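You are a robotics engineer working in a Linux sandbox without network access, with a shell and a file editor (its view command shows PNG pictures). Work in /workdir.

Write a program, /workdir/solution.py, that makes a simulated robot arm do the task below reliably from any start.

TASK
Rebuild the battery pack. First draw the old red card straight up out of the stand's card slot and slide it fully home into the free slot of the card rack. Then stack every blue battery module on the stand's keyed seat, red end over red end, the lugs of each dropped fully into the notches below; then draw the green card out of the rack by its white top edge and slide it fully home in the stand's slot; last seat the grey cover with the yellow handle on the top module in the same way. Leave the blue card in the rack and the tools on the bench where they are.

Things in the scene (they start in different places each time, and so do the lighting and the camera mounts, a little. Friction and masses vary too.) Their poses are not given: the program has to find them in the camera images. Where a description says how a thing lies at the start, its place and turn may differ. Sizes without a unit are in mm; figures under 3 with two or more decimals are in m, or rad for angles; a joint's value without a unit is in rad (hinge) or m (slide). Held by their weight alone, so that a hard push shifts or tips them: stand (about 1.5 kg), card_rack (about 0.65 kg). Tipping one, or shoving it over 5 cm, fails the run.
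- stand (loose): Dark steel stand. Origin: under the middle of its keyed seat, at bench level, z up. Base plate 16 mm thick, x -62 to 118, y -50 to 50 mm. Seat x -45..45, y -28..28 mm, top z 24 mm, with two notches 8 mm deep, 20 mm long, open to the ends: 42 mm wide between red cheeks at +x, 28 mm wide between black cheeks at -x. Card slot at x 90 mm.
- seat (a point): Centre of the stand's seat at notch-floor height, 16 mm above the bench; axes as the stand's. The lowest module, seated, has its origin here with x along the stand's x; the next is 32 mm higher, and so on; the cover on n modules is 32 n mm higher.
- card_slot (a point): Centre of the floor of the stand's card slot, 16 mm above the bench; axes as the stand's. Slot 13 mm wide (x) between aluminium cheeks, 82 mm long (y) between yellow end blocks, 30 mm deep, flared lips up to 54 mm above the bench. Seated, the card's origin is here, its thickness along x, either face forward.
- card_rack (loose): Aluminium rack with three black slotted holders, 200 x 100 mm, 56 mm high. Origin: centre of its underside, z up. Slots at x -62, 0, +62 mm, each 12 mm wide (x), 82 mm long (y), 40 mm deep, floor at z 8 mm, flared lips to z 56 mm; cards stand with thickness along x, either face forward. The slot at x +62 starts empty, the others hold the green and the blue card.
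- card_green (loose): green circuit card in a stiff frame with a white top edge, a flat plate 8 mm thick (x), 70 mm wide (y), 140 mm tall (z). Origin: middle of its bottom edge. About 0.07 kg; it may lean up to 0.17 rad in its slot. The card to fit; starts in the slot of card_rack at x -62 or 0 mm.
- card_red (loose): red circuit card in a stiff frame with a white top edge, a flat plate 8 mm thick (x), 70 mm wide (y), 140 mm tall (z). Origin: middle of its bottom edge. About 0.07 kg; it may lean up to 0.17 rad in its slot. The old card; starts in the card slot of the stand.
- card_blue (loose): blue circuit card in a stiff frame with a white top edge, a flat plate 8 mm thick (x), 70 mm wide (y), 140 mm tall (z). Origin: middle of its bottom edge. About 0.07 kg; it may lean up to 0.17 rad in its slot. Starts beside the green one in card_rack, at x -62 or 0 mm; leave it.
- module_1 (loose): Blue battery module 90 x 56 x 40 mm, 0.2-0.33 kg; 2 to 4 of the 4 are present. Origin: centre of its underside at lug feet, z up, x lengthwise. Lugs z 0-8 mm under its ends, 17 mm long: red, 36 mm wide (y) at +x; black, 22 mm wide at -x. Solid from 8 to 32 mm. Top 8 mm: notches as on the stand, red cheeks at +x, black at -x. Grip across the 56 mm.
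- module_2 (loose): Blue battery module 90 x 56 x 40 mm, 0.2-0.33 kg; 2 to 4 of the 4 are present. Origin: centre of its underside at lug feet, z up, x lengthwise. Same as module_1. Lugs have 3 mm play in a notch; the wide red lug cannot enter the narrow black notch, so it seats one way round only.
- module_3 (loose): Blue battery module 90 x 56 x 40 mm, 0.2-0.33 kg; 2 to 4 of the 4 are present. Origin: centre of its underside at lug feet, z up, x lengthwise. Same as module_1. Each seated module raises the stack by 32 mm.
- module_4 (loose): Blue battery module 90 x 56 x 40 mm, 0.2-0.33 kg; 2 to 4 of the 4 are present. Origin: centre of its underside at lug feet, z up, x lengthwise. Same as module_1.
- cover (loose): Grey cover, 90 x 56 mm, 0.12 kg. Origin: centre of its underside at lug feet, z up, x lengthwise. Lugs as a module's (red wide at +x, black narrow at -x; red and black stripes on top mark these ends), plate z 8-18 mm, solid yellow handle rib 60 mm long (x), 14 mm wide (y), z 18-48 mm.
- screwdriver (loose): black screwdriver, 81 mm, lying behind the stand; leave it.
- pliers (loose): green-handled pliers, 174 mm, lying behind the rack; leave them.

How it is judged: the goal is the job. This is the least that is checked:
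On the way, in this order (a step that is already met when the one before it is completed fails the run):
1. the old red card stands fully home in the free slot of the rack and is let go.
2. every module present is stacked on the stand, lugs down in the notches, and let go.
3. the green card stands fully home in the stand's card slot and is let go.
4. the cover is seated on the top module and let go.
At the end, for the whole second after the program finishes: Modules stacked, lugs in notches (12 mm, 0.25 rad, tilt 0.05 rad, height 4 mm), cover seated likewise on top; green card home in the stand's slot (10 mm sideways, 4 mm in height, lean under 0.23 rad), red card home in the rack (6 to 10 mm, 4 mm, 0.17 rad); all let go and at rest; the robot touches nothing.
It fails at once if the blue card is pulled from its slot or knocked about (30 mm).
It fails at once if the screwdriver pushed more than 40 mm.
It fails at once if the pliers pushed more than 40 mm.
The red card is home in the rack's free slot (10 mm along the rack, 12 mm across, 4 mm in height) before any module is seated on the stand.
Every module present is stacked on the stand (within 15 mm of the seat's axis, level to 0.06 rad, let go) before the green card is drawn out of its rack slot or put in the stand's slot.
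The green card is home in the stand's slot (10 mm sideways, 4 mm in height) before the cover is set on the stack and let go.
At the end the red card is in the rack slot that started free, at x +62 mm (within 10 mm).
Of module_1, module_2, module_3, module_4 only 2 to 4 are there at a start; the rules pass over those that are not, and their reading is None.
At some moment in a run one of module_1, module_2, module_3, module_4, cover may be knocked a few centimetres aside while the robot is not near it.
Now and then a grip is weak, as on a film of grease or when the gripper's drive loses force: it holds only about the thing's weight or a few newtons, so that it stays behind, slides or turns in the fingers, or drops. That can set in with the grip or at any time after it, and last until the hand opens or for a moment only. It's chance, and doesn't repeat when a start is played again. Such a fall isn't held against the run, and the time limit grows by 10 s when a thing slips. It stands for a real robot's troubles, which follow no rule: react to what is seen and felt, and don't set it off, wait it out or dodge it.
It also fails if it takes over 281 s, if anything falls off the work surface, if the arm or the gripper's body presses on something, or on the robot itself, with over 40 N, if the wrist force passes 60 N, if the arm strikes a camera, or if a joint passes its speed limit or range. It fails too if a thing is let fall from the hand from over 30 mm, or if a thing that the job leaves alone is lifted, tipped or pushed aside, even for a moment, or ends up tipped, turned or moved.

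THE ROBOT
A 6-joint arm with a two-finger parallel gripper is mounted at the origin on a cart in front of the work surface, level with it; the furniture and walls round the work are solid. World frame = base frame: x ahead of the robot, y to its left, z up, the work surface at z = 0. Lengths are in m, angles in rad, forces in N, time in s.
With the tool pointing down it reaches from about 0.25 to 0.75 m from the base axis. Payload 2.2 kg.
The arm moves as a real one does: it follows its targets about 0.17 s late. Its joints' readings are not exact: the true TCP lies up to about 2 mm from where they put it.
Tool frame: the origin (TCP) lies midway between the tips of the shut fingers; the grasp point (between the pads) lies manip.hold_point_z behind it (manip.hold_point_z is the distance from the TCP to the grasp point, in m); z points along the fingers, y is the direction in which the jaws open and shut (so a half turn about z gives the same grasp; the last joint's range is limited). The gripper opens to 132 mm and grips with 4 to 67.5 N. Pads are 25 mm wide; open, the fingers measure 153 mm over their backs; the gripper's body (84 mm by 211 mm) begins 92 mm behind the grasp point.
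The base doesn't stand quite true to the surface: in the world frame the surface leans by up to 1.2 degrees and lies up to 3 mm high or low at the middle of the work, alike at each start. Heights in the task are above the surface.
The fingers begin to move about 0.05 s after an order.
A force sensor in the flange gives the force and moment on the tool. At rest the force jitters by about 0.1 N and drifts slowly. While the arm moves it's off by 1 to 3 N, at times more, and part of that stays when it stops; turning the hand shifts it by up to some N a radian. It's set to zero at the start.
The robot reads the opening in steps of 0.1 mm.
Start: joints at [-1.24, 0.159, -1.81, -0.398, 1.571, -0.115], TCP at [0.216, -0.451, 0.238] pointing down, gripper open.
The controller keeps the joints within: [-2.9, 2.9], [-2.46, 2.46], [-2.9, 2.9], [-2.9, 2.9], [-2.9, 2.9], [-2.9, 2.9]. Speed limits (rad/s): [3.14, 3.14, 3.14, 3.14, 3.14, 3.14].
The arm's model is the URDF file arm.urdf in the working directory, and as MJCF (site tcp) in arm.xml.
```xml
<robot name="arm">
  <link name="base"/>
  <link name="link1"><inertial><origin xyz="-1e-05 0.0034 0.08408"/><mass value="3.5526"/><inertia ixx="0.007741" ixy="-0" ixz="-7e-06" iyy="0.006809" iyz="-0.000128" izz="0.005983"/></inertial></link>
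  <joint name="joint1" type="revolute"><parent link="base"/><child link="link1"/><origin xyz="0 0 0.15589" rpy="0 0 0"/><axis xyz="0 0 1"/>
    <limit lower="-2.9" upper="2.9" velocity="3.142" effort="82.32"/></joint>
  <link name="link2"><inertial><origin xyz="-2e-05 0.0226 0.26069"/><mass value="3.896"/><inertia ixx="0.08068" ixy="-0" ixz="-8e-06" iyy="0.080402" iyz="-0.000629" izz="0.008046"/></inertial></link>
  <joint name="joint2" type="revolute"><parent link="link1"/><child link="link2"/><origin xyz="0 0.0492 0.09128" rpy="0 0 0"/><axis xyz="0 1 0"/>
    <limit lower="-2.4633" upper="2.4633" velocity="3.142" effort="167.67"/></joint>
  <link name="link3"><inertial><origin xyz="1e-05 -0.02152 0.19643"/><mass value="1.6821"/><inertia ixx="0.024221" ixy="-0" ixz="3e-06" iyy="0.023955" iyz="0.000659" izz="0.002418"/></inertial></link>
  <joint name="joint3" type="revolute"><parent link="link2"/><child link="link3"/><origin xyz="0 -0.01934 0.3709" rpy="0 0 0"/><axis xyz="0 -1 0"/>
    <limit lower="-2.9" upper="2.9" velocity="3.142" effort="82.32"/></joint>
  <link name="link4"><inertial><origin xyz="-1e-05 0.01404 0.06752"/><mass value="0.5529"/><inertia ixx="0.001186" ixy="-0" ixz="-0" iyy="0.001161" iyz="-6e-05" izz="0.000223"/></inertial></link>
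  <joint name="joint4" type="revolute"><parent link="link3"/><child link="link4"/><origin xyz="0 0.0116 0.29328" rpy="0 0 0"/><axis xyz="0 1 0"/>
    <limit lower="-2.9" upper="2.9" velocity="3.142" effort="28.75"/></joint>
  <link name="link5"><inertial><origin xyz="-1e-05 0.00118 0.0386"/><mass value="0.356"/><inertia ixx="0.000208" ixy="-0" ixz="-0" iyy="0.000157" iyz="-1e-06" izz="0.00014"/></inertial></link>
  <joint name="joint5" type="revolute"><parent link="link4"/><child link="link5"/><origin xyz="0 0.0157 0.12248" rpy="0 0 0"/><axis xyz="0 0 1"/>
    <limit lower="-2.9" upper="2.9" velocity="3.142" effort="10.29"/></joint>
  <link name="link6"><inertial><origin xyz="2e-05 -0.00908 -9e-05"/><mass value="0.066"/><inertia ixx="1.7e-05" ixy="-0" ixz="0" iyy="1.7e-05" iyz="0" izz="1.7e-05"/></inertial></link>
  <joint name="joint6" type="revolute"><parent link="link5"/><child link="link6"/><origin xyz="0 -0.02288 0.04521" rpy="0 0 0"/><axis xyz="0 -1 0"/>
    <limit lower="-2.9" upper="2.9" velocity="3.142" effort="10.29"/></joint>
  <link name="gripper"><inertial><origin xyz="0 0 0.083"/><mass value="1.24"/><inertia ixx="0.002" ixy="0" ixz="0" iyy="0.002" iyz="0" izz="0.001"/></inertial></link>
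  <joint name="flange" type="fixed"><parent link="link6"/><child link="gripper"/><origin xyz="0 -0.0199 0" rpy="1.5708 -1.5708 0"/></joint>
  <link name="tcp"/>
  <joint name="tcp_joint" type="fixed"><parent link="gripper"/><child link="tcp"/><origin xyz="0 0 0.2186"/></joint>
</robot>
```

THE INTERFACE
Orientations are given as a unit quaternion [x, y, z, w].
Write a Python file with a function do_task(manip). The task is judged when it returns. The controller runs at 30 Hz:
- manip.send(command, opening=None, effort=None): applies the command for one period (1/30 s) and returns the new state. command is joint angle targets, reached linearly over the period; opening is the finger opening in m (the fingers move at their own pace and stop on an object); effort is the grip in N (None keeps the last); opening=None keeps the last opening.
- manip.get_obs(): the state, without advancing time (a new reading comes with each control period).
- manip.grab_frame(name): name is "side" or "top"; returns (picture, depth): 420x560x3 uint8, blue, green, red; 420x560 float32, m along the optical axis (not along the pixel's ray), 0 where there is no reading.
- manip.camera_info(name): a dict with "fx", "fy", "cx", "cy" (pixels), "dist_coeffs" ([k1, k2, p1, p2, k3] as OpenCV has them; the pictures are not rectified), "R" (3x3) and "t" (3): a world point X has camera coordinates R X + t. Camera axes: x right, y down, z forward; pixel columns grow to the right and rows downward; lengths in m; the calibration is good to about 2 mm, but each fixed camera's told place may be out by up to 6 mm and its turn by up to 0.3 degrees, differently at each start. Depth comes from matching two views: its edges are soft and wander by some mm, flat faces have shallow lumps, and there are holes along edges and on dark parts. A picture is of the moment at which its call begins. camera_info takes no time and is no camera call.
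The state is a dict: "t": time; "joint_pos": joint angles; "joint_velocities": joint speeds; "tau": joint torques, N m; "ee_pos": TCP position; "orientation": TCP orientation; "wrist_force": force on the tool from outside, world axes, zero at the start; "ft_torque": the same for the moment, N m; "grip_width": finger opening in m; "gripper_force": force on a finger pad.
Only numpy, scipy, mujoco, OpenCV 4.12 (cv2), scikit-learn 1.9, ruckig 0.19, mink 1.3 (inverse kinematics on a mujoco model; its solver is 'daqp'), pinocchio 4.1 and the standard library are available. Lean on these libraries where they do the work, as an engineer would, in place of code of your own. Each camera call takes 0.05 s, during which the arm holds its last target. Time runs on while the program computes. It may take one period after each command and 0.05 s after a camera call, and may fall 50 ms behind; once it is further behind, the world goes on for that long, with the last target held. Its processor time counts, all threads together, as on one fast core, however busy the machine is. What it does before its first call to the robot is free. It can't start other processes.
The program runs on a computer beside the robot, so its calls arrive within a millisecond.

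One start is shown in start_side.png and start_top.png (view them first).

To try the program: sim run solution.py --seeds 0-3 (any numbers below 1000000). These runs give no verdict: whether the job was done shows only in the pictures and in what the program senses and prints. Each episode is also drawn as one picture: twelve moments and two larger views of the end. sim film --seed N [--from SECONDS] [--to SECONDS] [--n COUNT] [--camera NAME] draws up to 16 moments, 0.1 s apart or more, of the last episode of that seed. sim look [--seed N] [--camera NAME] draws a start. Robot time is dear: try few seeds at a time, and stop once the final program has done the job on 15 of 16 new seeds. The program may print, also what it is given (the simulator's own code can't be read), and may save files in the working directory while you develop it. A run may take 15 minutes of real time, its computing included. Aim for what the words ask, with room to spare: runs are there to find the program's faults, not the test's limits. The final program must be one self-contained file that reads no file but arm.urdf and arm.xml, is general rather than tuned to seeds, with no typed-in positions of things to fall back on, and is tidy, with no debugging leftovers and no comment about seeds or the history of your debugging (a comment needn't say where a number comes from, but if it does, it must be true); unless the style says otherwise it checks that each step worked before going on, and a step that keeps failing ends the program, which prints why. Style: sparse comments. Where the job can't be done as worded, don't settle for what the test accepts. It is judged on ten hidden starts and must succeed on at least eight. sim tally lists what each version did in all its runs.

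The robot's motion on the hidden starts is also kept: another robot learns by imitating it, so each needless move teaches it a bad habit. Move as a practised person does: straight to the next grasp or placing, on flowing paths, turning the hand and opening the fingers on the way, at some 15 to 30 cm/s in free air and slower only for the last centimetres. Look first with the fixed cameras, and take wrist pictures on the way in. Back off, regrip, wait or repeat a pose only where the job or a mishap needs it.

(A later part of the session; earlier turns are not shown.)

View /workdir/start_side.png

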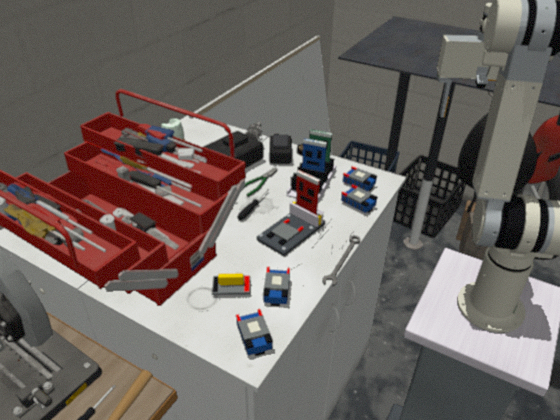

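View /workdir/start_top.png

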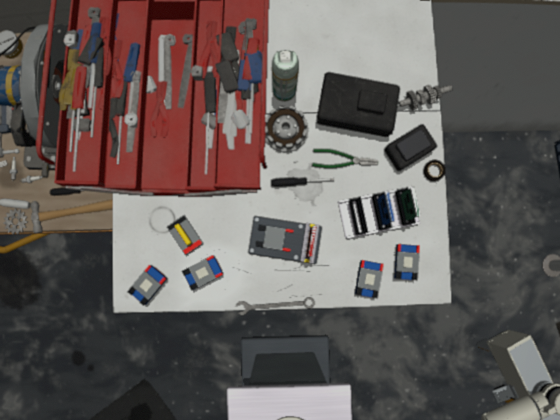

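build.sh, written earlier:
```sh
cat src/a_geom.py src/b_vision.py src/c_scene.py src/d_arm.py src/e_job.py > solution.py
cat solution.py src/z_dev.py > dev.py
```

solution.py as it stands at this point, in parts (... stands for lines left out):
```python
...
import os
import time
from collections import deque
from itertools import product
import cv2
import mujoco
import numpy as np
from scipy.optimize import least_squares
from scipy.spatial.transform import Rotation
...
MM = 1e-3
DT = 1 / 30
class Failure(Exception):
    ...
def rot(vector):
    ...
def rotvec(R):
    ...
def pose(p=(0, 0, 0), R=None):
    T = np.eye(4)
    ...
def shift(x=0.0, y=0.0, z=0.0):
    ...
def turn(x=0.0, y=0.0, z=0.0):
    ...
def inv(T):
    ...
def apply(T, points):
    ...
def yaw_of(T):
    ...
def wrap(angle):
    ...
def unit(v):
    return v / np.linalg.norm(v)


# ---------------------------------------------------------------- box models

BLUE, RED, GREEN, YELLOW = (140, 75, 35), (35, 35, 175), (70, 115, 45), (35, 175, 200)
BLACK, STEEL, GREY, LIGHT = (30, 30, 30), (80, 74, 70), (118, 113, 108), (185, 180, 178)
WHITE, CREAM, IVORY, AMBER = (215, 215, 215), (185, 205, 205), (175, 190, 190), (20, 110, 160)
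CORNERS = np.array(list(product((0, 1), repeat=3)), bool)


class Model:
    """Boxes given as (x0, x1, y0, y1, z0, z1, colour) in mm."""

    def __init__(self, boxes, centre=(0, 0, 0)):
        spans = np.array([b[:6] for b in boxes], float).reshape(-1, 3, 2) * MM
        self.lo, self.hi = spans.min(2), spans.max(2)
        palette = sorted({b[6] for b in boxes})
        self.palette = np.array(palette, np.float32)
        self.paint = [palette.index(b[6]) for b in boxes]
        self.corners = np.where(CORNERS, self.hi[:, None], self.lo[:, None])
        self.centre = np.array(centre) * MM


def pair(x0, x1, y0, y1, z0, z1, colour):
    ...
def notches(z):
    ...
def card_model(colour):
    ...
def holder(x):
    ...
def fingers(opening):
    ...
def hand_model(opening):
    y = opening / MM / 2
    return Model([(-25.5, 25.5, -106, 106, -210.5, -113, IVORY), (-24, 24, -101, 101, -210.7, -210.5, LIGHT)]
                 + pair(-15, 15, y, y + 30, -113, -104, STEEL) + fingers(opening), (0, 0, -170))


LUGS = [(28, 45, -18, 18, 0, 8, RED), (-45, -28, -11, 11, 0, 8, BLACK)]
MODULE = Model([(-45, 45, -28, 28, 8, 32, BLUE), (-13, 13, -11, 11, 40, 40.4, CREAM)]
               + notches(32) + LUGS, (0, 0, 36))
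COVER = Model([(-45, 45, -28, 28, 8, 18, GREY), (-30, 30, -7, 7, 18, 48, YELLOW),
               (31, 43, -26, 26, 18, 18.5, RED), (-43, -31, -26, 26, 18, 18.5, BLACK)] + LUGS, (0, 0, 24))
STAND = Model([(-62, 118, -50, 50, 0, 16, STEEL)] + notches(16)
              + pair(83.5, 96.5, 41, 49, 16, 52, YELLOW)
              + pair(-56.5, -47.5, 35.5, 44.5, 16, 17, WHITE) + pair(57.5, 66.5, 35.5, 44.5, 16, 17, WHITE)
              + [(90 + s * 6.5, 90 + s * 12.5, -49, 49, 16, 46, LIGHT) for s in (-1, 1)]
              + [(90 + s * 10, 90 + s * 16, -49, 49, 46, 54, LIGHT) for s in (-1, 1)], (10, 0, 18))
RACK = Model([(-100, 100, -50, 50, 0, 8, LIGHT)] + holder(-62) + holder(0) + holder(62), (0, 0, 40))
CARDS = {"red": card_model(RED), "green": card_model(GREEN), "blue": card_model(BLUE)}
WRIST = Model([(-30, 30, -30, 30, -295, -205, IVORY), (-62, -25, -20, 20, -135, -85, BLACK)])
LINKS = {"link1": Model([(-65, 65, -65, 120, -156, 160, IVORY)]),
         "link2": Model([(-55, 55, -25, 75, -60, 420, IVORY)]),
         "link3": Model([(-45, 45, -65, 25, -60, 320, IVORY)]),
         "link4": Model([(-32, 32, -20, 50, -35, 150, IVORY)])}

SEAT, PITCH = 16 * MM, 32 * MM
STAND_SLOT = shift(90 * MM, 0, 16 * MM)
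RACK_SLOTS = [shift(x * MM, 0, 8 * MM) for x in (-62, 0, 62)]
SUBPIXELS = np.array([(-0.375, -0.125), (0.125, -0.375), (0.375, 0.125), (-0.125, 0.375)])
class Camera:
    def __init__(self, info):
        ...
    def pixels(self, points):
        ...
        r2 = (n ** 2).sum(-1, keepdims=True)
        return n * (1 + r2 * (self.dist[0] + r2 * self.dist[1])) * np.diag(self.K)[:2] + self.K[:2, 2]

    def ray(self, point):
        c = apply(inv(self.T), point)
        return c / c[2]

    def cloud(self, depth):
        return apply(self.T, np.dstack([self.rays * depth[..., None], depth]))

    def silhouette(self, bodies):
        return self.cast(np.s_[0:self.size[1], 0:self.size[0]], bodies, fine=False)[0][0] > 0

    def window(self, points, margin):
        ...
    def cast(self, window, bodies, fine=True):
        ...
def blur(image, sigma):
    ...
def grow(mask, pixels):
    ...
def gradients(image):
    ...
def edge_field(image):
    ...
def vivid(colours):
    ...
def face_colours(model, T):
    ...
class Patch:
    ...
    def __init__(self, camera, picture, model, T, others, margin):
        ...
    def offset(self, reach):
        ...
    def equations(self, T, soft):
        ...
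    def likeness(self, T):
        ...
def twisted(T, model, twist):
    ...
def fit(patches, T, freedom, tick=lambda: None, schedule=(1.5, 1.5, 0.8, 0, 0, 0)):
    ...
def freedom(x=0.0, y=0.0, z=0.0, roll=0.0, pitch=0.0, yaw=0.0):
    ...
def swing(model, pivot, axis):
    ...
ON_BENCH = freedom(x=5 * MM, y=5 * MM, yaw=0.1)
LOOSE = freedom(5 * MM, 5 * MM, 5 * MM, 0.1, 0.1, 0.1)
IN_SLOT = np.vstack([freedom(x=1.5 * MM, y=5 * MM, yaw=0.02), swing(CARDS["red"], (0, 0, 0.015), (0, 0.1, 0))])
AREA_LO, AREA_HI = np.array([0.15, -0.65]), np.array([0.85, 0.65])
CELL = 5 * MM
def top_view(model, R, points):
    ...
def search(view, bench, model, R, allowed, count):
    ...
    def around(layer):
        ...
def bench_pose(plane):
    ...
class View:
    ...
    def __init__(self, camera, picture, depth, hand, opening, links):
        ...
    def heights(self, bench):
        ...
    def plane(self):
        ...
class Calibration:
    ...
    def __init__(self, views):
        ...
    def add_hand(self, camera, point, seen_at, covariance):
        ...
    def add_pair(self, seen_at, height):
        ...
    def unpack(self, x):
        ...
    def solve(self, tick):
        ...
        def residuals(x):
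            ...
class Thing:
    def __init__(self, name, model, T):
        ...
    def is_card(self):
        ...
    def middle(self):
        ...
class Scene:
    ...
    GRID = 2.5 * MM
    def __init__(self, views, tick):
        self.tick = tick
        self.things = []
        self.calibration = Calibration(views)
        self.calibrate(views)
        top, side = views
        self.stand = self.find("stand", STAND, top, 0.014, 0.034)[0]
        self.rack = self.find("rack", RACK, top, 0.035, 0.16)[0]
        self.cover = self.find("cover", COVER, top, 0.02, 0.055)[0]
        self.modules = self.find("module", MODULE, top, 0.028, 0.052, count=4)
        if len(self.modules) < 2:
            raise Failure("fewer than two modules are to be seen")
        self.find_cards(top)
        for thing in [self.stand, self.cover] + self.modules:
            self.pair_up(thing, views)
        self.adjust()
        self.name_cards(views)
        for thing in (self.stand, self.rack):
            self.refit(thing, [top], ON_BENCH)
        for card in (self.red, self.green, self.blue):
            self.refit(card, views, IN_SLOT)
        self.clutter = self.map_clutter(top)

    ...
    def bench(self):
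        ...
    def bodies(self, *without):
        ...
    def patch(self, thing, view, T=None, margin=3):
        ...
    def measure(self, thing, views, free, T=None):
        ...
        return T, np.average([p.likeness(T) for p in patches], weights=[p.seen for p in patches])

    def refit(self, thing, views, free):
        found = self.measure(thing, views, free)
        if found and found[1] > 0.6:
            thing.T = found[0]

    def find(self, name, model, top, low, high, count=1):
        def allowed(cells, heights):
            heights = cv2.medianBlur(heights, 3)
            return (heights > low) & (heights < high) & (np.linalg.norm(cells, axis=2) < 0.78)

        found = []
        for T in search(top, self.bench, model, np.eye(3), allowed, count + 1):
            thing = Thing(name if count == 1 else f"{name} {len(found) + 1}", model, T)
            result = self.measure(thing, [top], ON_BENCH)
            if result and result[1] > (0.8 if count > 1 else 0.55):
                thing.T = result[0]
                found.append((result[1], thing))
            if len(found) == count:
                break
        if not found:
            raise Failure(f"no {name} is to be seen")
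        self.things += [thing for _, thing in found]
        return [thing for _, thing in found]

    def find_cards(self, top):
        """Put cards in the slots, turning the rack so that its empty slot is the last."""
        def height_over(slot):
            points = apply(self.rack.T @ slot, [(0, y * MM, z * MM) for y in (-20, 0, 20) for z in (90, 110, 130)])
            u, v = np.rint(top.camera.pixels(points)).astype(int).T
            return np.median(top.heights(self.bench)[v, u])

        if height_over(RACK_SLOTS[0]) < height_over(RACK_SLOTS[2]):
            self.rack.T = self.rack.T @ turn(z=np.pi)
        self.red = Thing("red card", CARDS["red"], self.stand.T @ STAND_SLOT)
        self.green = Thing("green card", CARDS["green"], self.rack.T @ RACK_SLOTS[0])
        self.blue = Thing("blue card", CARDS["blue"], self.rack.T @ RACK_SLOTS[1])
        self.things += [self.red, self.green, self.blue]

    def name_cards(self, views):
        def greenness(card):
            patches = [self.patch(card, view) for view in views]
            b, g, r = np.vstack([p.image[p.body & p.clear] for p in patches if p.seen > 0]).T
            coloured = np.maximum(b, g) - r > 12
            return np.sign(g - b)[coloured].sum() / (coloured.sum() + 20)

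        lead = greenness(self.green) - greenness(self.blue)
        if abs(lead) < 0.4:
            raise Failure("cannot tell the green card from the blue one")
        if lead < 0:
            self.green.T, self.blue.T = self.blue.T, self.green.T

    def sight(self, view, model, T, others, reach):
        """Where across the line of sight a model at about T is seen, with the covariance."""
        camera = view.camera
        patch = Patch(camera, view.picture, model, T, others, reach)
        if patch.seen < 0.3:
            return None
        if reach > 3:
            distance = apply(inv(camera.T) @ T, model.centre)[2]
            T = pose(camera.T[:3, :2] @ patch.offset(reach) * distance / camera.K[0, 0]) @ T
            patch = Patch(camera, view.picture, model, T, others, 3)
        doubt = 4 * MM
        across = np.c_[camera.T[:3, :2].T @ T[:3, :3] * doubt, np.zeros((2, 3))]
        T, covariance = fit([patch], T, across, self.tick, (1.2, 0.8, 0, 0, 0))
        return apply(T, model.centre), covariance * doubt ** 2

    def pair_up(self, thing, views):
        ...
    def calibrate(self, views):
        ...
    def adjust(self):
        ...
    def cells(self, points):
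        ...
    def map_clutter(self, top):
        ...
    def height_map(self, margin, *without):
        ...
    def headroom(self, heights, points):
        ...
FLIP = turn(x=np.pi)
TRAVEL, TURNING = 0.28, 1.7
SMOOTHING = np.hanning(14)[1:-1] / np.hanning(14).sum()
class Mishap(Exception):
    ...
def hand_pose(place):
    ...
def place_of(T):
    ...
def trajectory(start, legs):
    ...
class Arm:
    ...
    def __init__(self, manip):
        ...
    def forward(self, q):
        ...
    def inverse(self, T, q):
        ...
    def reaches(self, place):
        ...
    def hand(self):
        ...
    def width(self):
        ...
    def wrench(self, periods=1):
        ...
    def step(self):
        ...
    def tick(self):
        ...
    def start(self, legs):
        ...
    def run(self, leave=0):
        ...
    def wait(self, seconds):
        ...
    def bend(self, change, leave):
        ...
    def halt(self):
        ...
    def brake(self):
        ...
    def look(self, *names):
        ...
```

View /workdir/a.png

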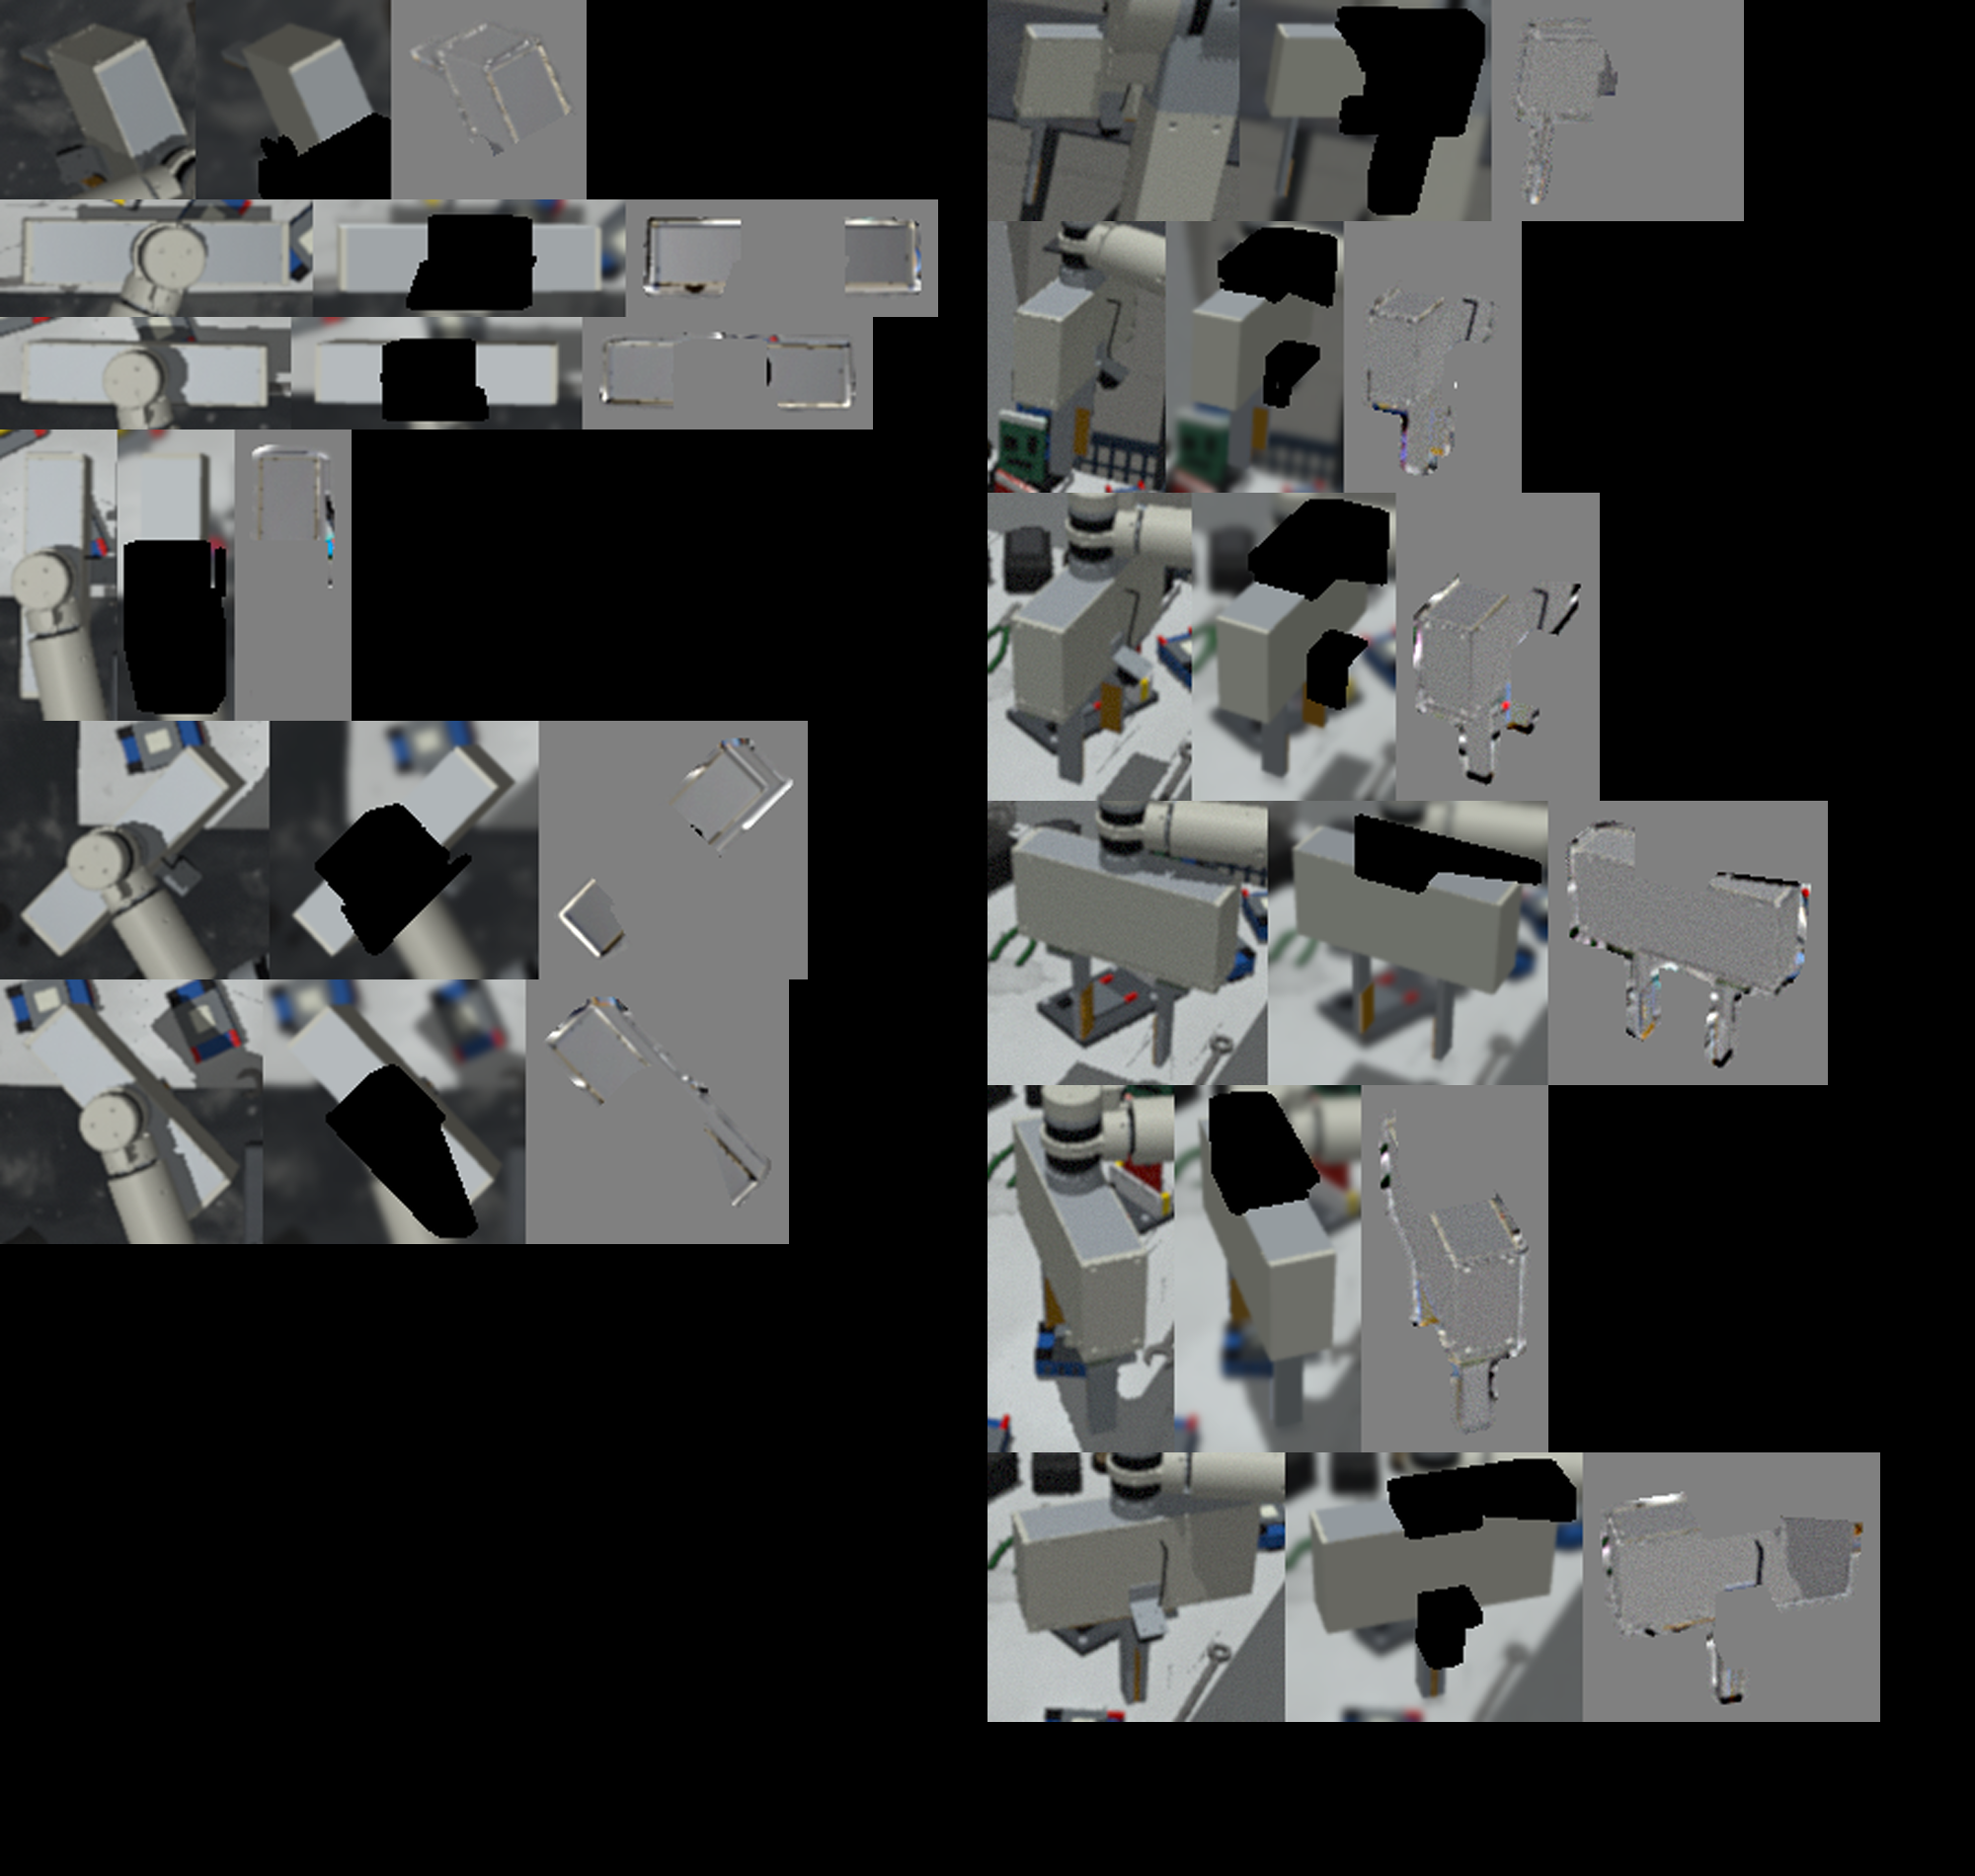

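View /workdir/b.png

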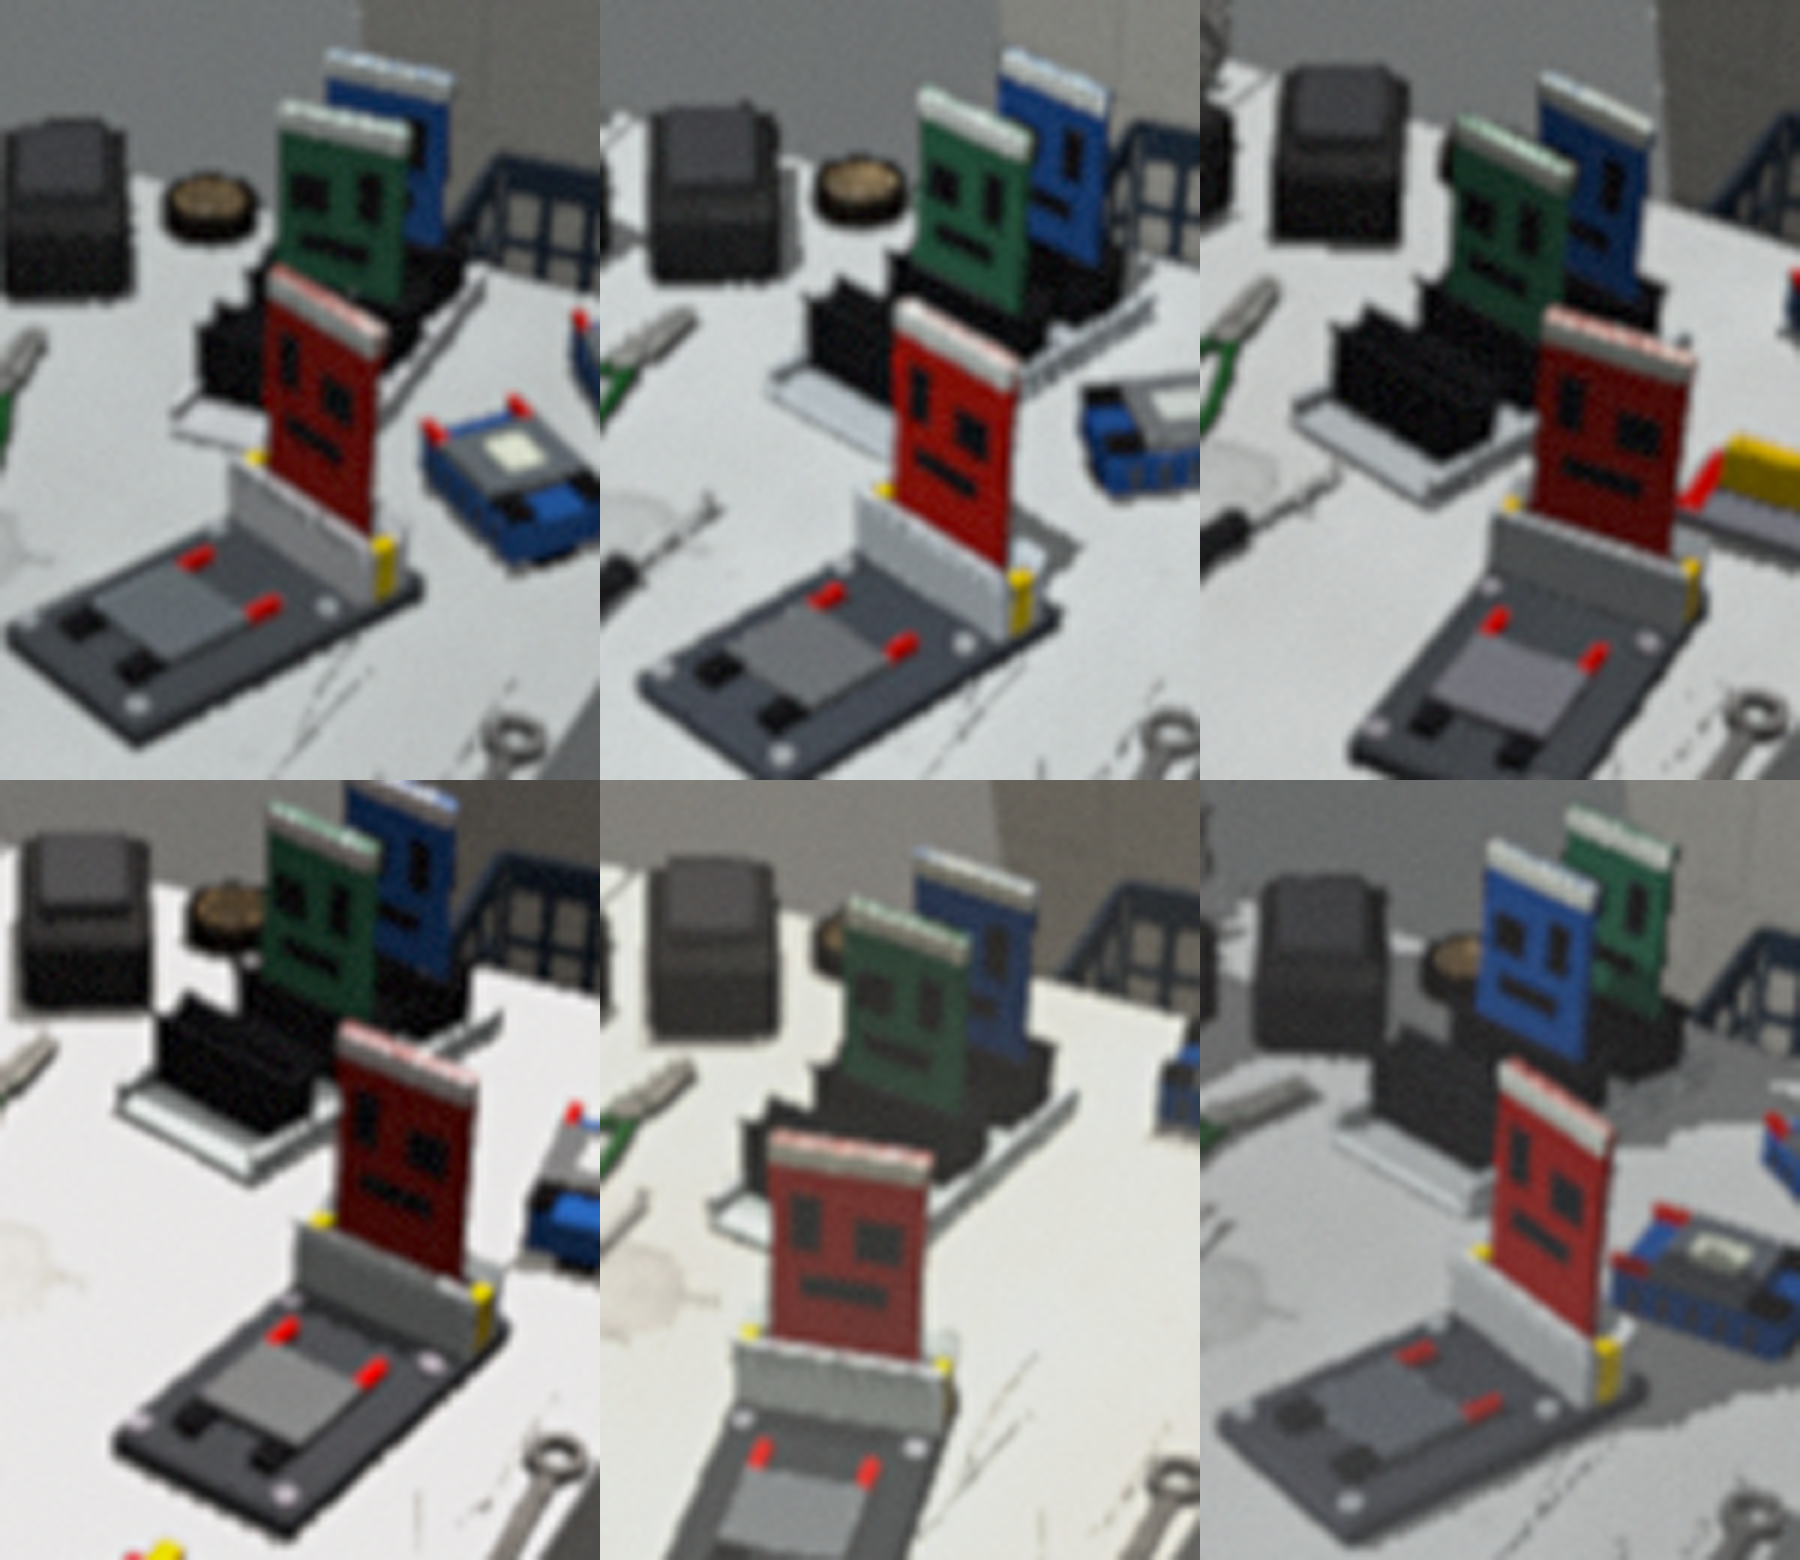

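```bash
cd /workdir; python - <<'E'
s=open('src/c_scene.py').read()
a=s.index("        found = []\n        for T in search(top");b=s.index("    def find_cards")
s=s[:a]+'''        results = [self.measure(Thing(name, model, T), [top], ON_BENCH)
                   for T in search(top, self.bench, model, np.eye(3), allowed, count + 2)]
        #DBG
        results = sorted((r for r in results if r and r[1] > (0.8 if count > 1 else 0.65)), key=lambda r: -r[1])
        if not results:
            raise Failure(f"no {name} is to be seen")
        found = [Thing(name, model, T) for T, _ in results[:count]]
        self.things += found
        return found

'''+s[b:]
open('src/c_scene.py','w').write(s)
E
sh build.sh; sed -i 's/#DBG/print(name,[(r[0][:2,3].round(2).tolist(),round(float(r[1]),2)) for r in results if r],end=" ")/' solution.py;  OMP_NUM_THREADS=1 python t4.py
```

```text
stand [([0.54, -0.04], 0.86), ([0.53, -0.05], 0.43), ([0.58, -0.27], 0.26)] rack [([0.58, -0.3], 0.86), ([0.58, -0.37], 0.59), ([0.54, -0.31], 0.37)] cover [([0.55, 0.25], 0.98), ([0.68, 0.34], 0.5), ([0.68, 0.28], 0.45)] module [([0.44, -0.21], 0.97), ([0.41, -0.33], 0.95), ([0.44, 0.17], 0.97), ([0.46, 0.35], 0.97), ([0.54, -0.04], 0.59)] 0 1.5 4 [ 0.   1.4  6.9 -2.  -0.8 -1.8 -0.7 -1.2 -0.2  1.5 -0.1  2.7] plane 0.71 -0.13 -9.2
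    red card [0.4 0.5 0. ] [-0.  -0.4  0.5] 0.86    green card [-0.3  1.2  8. ] [-0.  -0.9  0.3] 0.81    blue card [-61.4   0.2   8. ] [-0.  -0.7  0.4] 0.89
    [0.96, 0.94, 0.98, 0.97, 0.97, 0.97, 0.96] [array([ 0.7, -0.9]), array([ 0.6, -0.9]), array([-0.4,  0.2]), array([-0.4, -0.1]), array([-0. , -0.5]), array([-0.2,  1.1]), array([-0.2,  0.3])]
stand [([0.54, 0.0], 0.76), ([0.54, -0.01], 0.41), ([0.6, -0.27], 0.27)] rack [([0.6, -0.31], 0.53), ([0.59, -0.37], 0.53)] 
Traceback (most recent call last):
  File "/workdir/t4.py", line 21, in <module>
    views=arm.look('top','side');sc=Scene(views,arm.tick);t=time.process_time()-t
                                    ~~~~~^^^^^^^^^^^^^^^^
  File "/workdir/solution.py", line 538, in __init__
    self.rack = self.find("rack", RACK, top, 0.035, 0.16)[0]
                ~~~~~~~~~^^^^^^^^^^^^^^^^^^^^^^^^^^^^^^^^
  File "/workdir/solution.py", line 590, in find
    raise Failure(f"no {name} is to be seen")
solution.Failure: no rack is to be seen
```

```bash
cd /workdir; python - <<'E'
s=open('src/a_geom.py').read()
s=s.replace('''RACK = Model([(-100, 100, -50, 50, 0, 8, LIGHT)] + holder(-62) + holder(0) + holder(62), (0, 0, 40))
''','''RACK = Model([(-100, 100, -50, 50, 0, 8, LIGHT)] + holder(-62) + holder(0) + holder(62), (0, 0, 40))
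FILLED_RACK = Model(RACK.boxes + [(x - 4, x + 4, -35, 35, z0, z1, colour) for x in (-62, 0)
                                  for z0, z1, colour in ((8, 138, TEAL), (138, 148, WHITE))], (0, 0, 40))
''').replace("AMBER = (215","AMBER = (215").replace("CORNERS = np","TEAL = (75, 65, 30)\nCORNERS = np").replace("        spans = np","        self.boxes = boxes\n        spans = np")
open('src/a_geom.py','w').write(s)
s=open('src/c_scene.py').read()
a=s.index("    def find(self");b=s.index("    def name_cards")
s=s[:a]+'''    def candidates(self, model, top, low, high, count):
        def allowed(cells, heights):
            return (heights > low) & (heights < high) & (np.linalg.norm(cells, axis=2) < 0.78)

        return search(top, self.bench, model, np.eye(3), allowed, count)

    def best(self, name, model, top, poses, count=1):
        results = [self.measure(Thing(name, model, T), [top], ON_BENCH) for T in poses]
        #DBG
        results = sorted((r for r in results if r and r[1] > (0.8 if count > 1 else 0.6)), key=lambda r: -r[1])
        if not results:
            raise Failure(f"no {name} is to be seen")
        return [Thing(name, model, T) for T, _ in results[:count]]

    def find_rack(self, top):
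        """The cards hide part of the rack and tell its ends apart, so it is fitted with them in place."""
        poses = []
        for T in self.candidates(RACK, top, 0.03, 0.17, 2):
            for T in (T, T @ turn(z=np.pi)):
                pixels = Patch(top.camera, top.picture, FILLED_RACK, T, [], 8).offset(8)
                move = top.camera.sideways(apply(T, RACK.centre), pixels)
                poses.append(T @ shift(*(move @ T[:3, :2])))
        return Thing("rack", RACK, self.best("rack", FILLED_RACK, top, poses)[0].T)

'''+s[b:]
a=s.index("        self.stand = self.find(");b=s.index("        for thing in [self.stand, self.cover]")
s=s[:a]+'''        self.stand, = self.best("stand", STAND, top, self.candidates(STAND, top, 0.014, 0.034, 2))
        self.cover, = self.best("cover", COVER, top, self.candidates(COVER, top, 0.02, 0.055, 2))
        self.modules = self.best("module", MODULE, top, self.candidates(MODULE, top, 0.028, 0.052, 6), 4)
        if len(self.modules) < 2:
            raise Failure("fewer than two modules are to be seen")
        self.rack = self.find_rack(top)
        self.red = Thing("red card", CARDS["red"], self.stand.T @ STAND_SLOT)
        self.green = Thing("green card", CARDS["green"], self.rack.T @ RACK_SLOTS[0])
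        self.blue = Thing("blue card", CARDS["blue"], self.rack.T @ RACK_SLOTS[1])
        self.things = [self.stand, self.rack, self.cover, *self.modules, self.red, self.green, self.blue]
'''+s[b:]
s=s.replace('''            distance = apply(inv(camera.T) @ T, model.centre)[2]
            T = pose(camera.T[:3, :2] @ patch.offset(reach) * distance / camera.K[0, 0]) @ T
''','''            T = pose(camera.sideways(apply(T, model.centre), patch.offset(reach))) @ T
''')
open('src/c_scene.py','w').write(s)
s=open('src/b_vision.py').read()
s=s.replace('''    def cloud(self''','''    def sideways(self, point, pixels):
        """The move across the line of sight that shifts a point's image by so many pixels."""
        return self.T[:3, :2] @ pixels * apply(inv(self.T), point)[2] / self.K[0, 0]

    def cloud(self''')
open('src/b_vision.py','w').write(s)
E
sh build.sh; sed -i 's/#DBG/print(name,[round(float(r[1]),2) for r in results if r],end=" ")/' solution.py;  OMP_NUM_THREADS=1 python t4.py
```

```text
stand [0.86, 0.43] cover [0.98, 0.5] module [0.97, 0.95, 0.97, 0.97, 0.62] rack [0.93, 0.87, 0.64, 0.61] 0 1.48 4 [ 0.   1.4  6.9 -2.  -0.8 -1.8 -0.7 -1.2 -0.2  1.5 -0.1  2.7] plane 0.71 -0.13 -9.2
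    red card [0.4 0.5 0. ] [-0.  -0.4  0.5] 0.86    green card [2.  2.1 8. ] [ 0.  -1.6  0.5] 0.85    blue card [-58.8   0.6   8. ] [ 0.  -1.7  0.6] 0.9
    [0.96, 0.95, 0.98, 0.97, 0.97, 0.97, 0.96] [array([ 0.7, -0.9]), array([ 0.8, -1.6]), array([-0.4,  0.2]), array([-0.4, -0.1]), array([-0. , -0.5]), array([-0.2,  1.1]), array([-0.2,  0.3])]
stand [0.76, 0.41] cover [0.97, 0.45] module [0.96, 0.95, 0.95] rack [0.84, 0.86, 0.56, 0.63] 1 0.88 3 [ 2.4 -3.2  4.5  0.4  2.9  0.   1.2  1.1  1.8 -2.7 -2.5  1.9] plane 0.77 -0.15 -6.6
    red card [ 0.9 -0.   0. ] [ 0.  -0.1  0.3] 0.83    green card [-60.4  -1.9   8. ] [ 0.  -2.9 -0.4] 0.87    blue card [ 0.8 -1.2  8. ] [ 0.  -2.5  0.5] 0.83
    [0.82, 0.82, 0.97, 0.96, 0.96, 0.96] [array([-0.8, -1.1]), array([-0. , -1.4]), array([0.5, 0. ]), array([-0. ,  0.3]), array([-0.5,  0.7]), array([-0. , -0.4])]
stand [0.83, 0.45] cover [0.94, 0.45] module [0.96, 0.94, 0.93] rack [0.78, 0.87] 2 0.84 3 [-0.3  5.   5.   1.6 -0.4 -0.3  0.8 -1.5 -0.2 -1.2  3.8 -1.1] plane 0.95 0.05 -8.9
    red card [-1.8  0.2  0. ] [-0.   1.6 -0.1] 0.88    green card [0.9 0.6 8. ] [ 0.   1.2 -0.7] 0.88    blue card [-60.7   0.7   8. ] [0.  0.5 0.5] 0.91
    [0.93, 0.86, 0.94, 0.96, 0.94, 0.94] [array([0.4, 0.1]), array([ 1.2, -0.2]), array([-0. ,  1.4]), array([0.4, 1. ]), array([-0.2, -0.1]), array([-0.4, -1.5])]
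stand [0.82, 0.47] cover [0.95, 0.47] module [0.96, 0.95, 0.35] rack [0.95, 0.77, 0.55, 0.61] 3 1.26 2 [-2.4  2.4  7.9  1.5 -1.6  2.6  0.2  2.3  2.6 -7.1 -1.1 -1. ] plane 0.75 -0.27 -12.9
    red card [0.3 0.3 0. ] [ 0.   0.6 -0.5] 0.78    green card [-0.9 -0.1  8. ] [0.  0.3 0.1] 0.87    blue card [-60.7  -0.7   8. ] [-0.  -1.5  0.5] 0.88
    [0.88, 0.96, 0.95, 0.96, 0.96] [array([-0.1, -1.3]), array([-0.5, -0.6]), array([-0.6,  2.2]), array([0.4, 0.3]), array([ 0.1, -0.2])]
stand [0.78, 0.47] cover [0.96, 0.49] module [0.96, 0.95, 0.96, 0.34] rack [0.94, 0.82, 0.54, 0.53] 4 1.17 3 [ 1.2 -1.7 -0.3  4.9 -0.6 -3.4 -3.5 -0.7  3.7 -0.8  0.2 -1.8] plane 0.67 0.00 -7.8
    red card [ 0.1 -0.3  0. ] [ 0.  -0.  -0.1] 0.58    green card [-58.6  -1.    8. ] [ 0.  -2.2  0.4] 0.87    blue card [ 2.4 -0.5  8. ] [ 0.  -1.3  0.5] 0.85
    [0.94, 0.95, 0.96, 0.97, 0.96, 0.96] [array([ 0.5, -0.1]), array([1.5, 1. ]), array([-0.6, -0.5]), array([-0.3, -0.5]), array([2.1, 1.6]), array([1.4, 1.7])]
stand [0.74, 0.46] cover [0.98, 0.48] module [0.95, 0.95] rack [0.84, 0.91, 0.52, 0.54] 5 1.0 2 [ 0.8  0.1  2.   0.5 -0.7 -1.7 -0.8  1.9  2.2 -1.6  0.3  1. ] plane 0.90 -0.09 -8.1
    red card [1.2 0.5 0. ] [ 0.  -1.  -0.1] 0.76    green card [-0.4  0.1  8. ] [ 0.  -1.1 -0.3] 0.86    blue card [-61.3  -0.4   8. ] [ 0.  -1.2  0.1] 0.85
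    [0.83, 0.85, 0.98, 0.95, 0.95] [array([ 0.3, -1. ]), array([ 0.3, -0.8]), array([-0.4,  0.2]), array([-0.3, -0. ]), array([-0.1,  0.5])]
stand [0.8, 0.47] cover [0.97, 0.43] module [0.96, 0.95, 0.95, 0.96] rack [0.92, 0.77, 0.52, 0.5] 6 1.39 4 [-1.8  1.   1.5  3.9 -2.7  2.6 -1.8  1.3  8.9 -3.5 -2.1 -6.2] plane 0.97 0.03 -9.1
    red card [ 0.3 -0.3 -0. ] [-0.   0.  -0.1] 0.47    green card [ 1.8 -0.6  8. ] [ 0.  -1.8  1.1] 0.77    blue card [-61.  -2.   8.] [ 0.  -1.5  0.6] 0.82
    [0.92, 0.94, 0.97, 0.97, 0.97, 0.96, 0.95] [array([-0. ,  0.1]), array([0.9, 0.8]), array([1.1, 2. ]), array([1.7, 0.6]), array([ 1.1, -0.7]), array([-0.4,  0. ]), array([-0.6, -0.8])]
stand [0.83, 0.46] cover [0.97, 0.48] module [0.96, 0.97, 0.96, 0.94] rack [0.77, 0.89, 0.45, 0.46] 7 1.3 4 [-1.  -0.6  4.8 -1.4 -0.3  1.6  3.2  2.4  1.9 -1.7 -1.4  2.7] plane 0.90 -0.16 -10.2
    red card [-1.5  0.7  0. ] [-0.   1.8  0.2] 0.77    green card [-60.   -1.4   8. ] [-0.  -2.5 -0.7] 0.86    blue card [ 1.4 -2.3  8. ] [-0.  -1.9  0.3] 0.72
    [0.94, 0.94, 0.97, 0.97, 0.97, 0.96, 0.95] [array([ 0.2, -1.4]), array([-0. , -1.2]), array([-1. ,  0.1]), array([-0.4,  0.5]), array([0.1, 0.2]), array([0.8, 0.2]), array([-1.1, -0.6])]
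stand [0.76, 0.46] cover [0.96, 0.49] module [0.93, 0.94, 0.93] rack [0.95, 0.83, 0.55, 0.57] 8 1.29 3 [-2.1  0.8  5.6  0.8 -1.4 -0.9 -3.7  3.   3.3 -6.5 -2.3  0.9] plane 0.81 0.03 -8.0
    red card [-1.2  0.6  0. ] [-0.   1.6 -1. ] 0.77    green card [ 0.  -0.5  8. ] [ 0.   0.3 -0.6] 0.86    blue card [-60.1  -0.7   8. ] [-0.  -1.2 -0.4] 0.84
    [0.87, 0.96, 0.96, 0.94, 0.94, 0.93] [array([ 0.2, -1.6]), array([ 1. , -0.2]), array([-0.3,  1.5]), array([-0.2,  0.2]), array([ 0.5, -1. ]), array([0.4, 0.2])]
stand [0.8, 0.47] cover [0.96, 0.5] module [0.95, 0.95] rack [0.91, 0.85, 0.59, 0.6] 9 1.21 2 [ 2.   4.6  5.9 -2.6 -0.3 -2.   1.  -1.7 -2.3  2.3  3.4  2.3] plane 0.66 -0.16 -9.4
    red card [-0.6 -0.   0. ] [-0.   1.1 -0.3] 0.72    green card [ 0.9 -1.   8. ] [-0.  -2.3 -0.3] 0.78    blue card [-59.4  -1.3   8. ] [-0.  -2.5  0.6] 0.87
    [0.88, 0.92, 0.96, 0.96, 0.95] [array([-0.3, -0.9]), array([-1.3, -1.8]), array([-0.8,  1. ]), array([-0. ,  0.2]), array([0.4, 0.4])]
stand [0.79, 0.45] cover [0.98, 0.45] module [0.97, 0.96, 0.96] rack [0.86, 0.9, 0.63, 0.74] 10 1.42 3 [-1.9  0.3  0.7  0.3  0.7 -1.9  0.3 -1.2  0.7 -1.3  1.2  1.7] plane 0.85 0.05 -9.7
    red card [-0.3  0.5  0. ] [-0.   0.9 -0.3] 0.79    green card [-58.1   0.3   8.1] [-0.  -4.3 -0.4] 0.88    blue card [ 0.5 -0.1  8. ] [-0.  -1.7  0.3] 0.87
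    [0.86, 0.87, 0.98, 0.97, 0.96, 0.96] [array([-0.2,  0.2]), array([-1.1, -1.8]), array([-0.1,  0.7]), array([-0.4,  0.6]), array([ 0.3, -1. ]), array([-0.4, -0.4])]
stand [0.77, 0.43] cover [0.95, 0.51] module [0.96, 0.96, 0.92, 0.31, 0.63] rack [0.86, 0.81, 0.53, 0.6] 11 1.27 3 [-0.6 -3.3  3.6  3.  -1.6  0.3  4.2  6.  -0.3 -3.5  2.5  1.2] plane 0.71 -0.15 -9.0
    red card [-2.3  0.3  0. ] [0.  1.9 0.2] 0.72    green card [-60.9  -0.8   8. ] [-0.   0.1  0.6] 0.86    blue card [3.3 0.3 8. ] [ 0.  -1.6  0.2] 0.83
    [0.93, 0.89, 0.94, 0.96, 0.96, 0.92] [array([-0.3,  0.9]), array([ 1. , -0.7]), array([-0.1, -0.5]), array([ 0.4, -0.4]), array([-0.3,  0.4]), array([-0.1, -0.4])]
```

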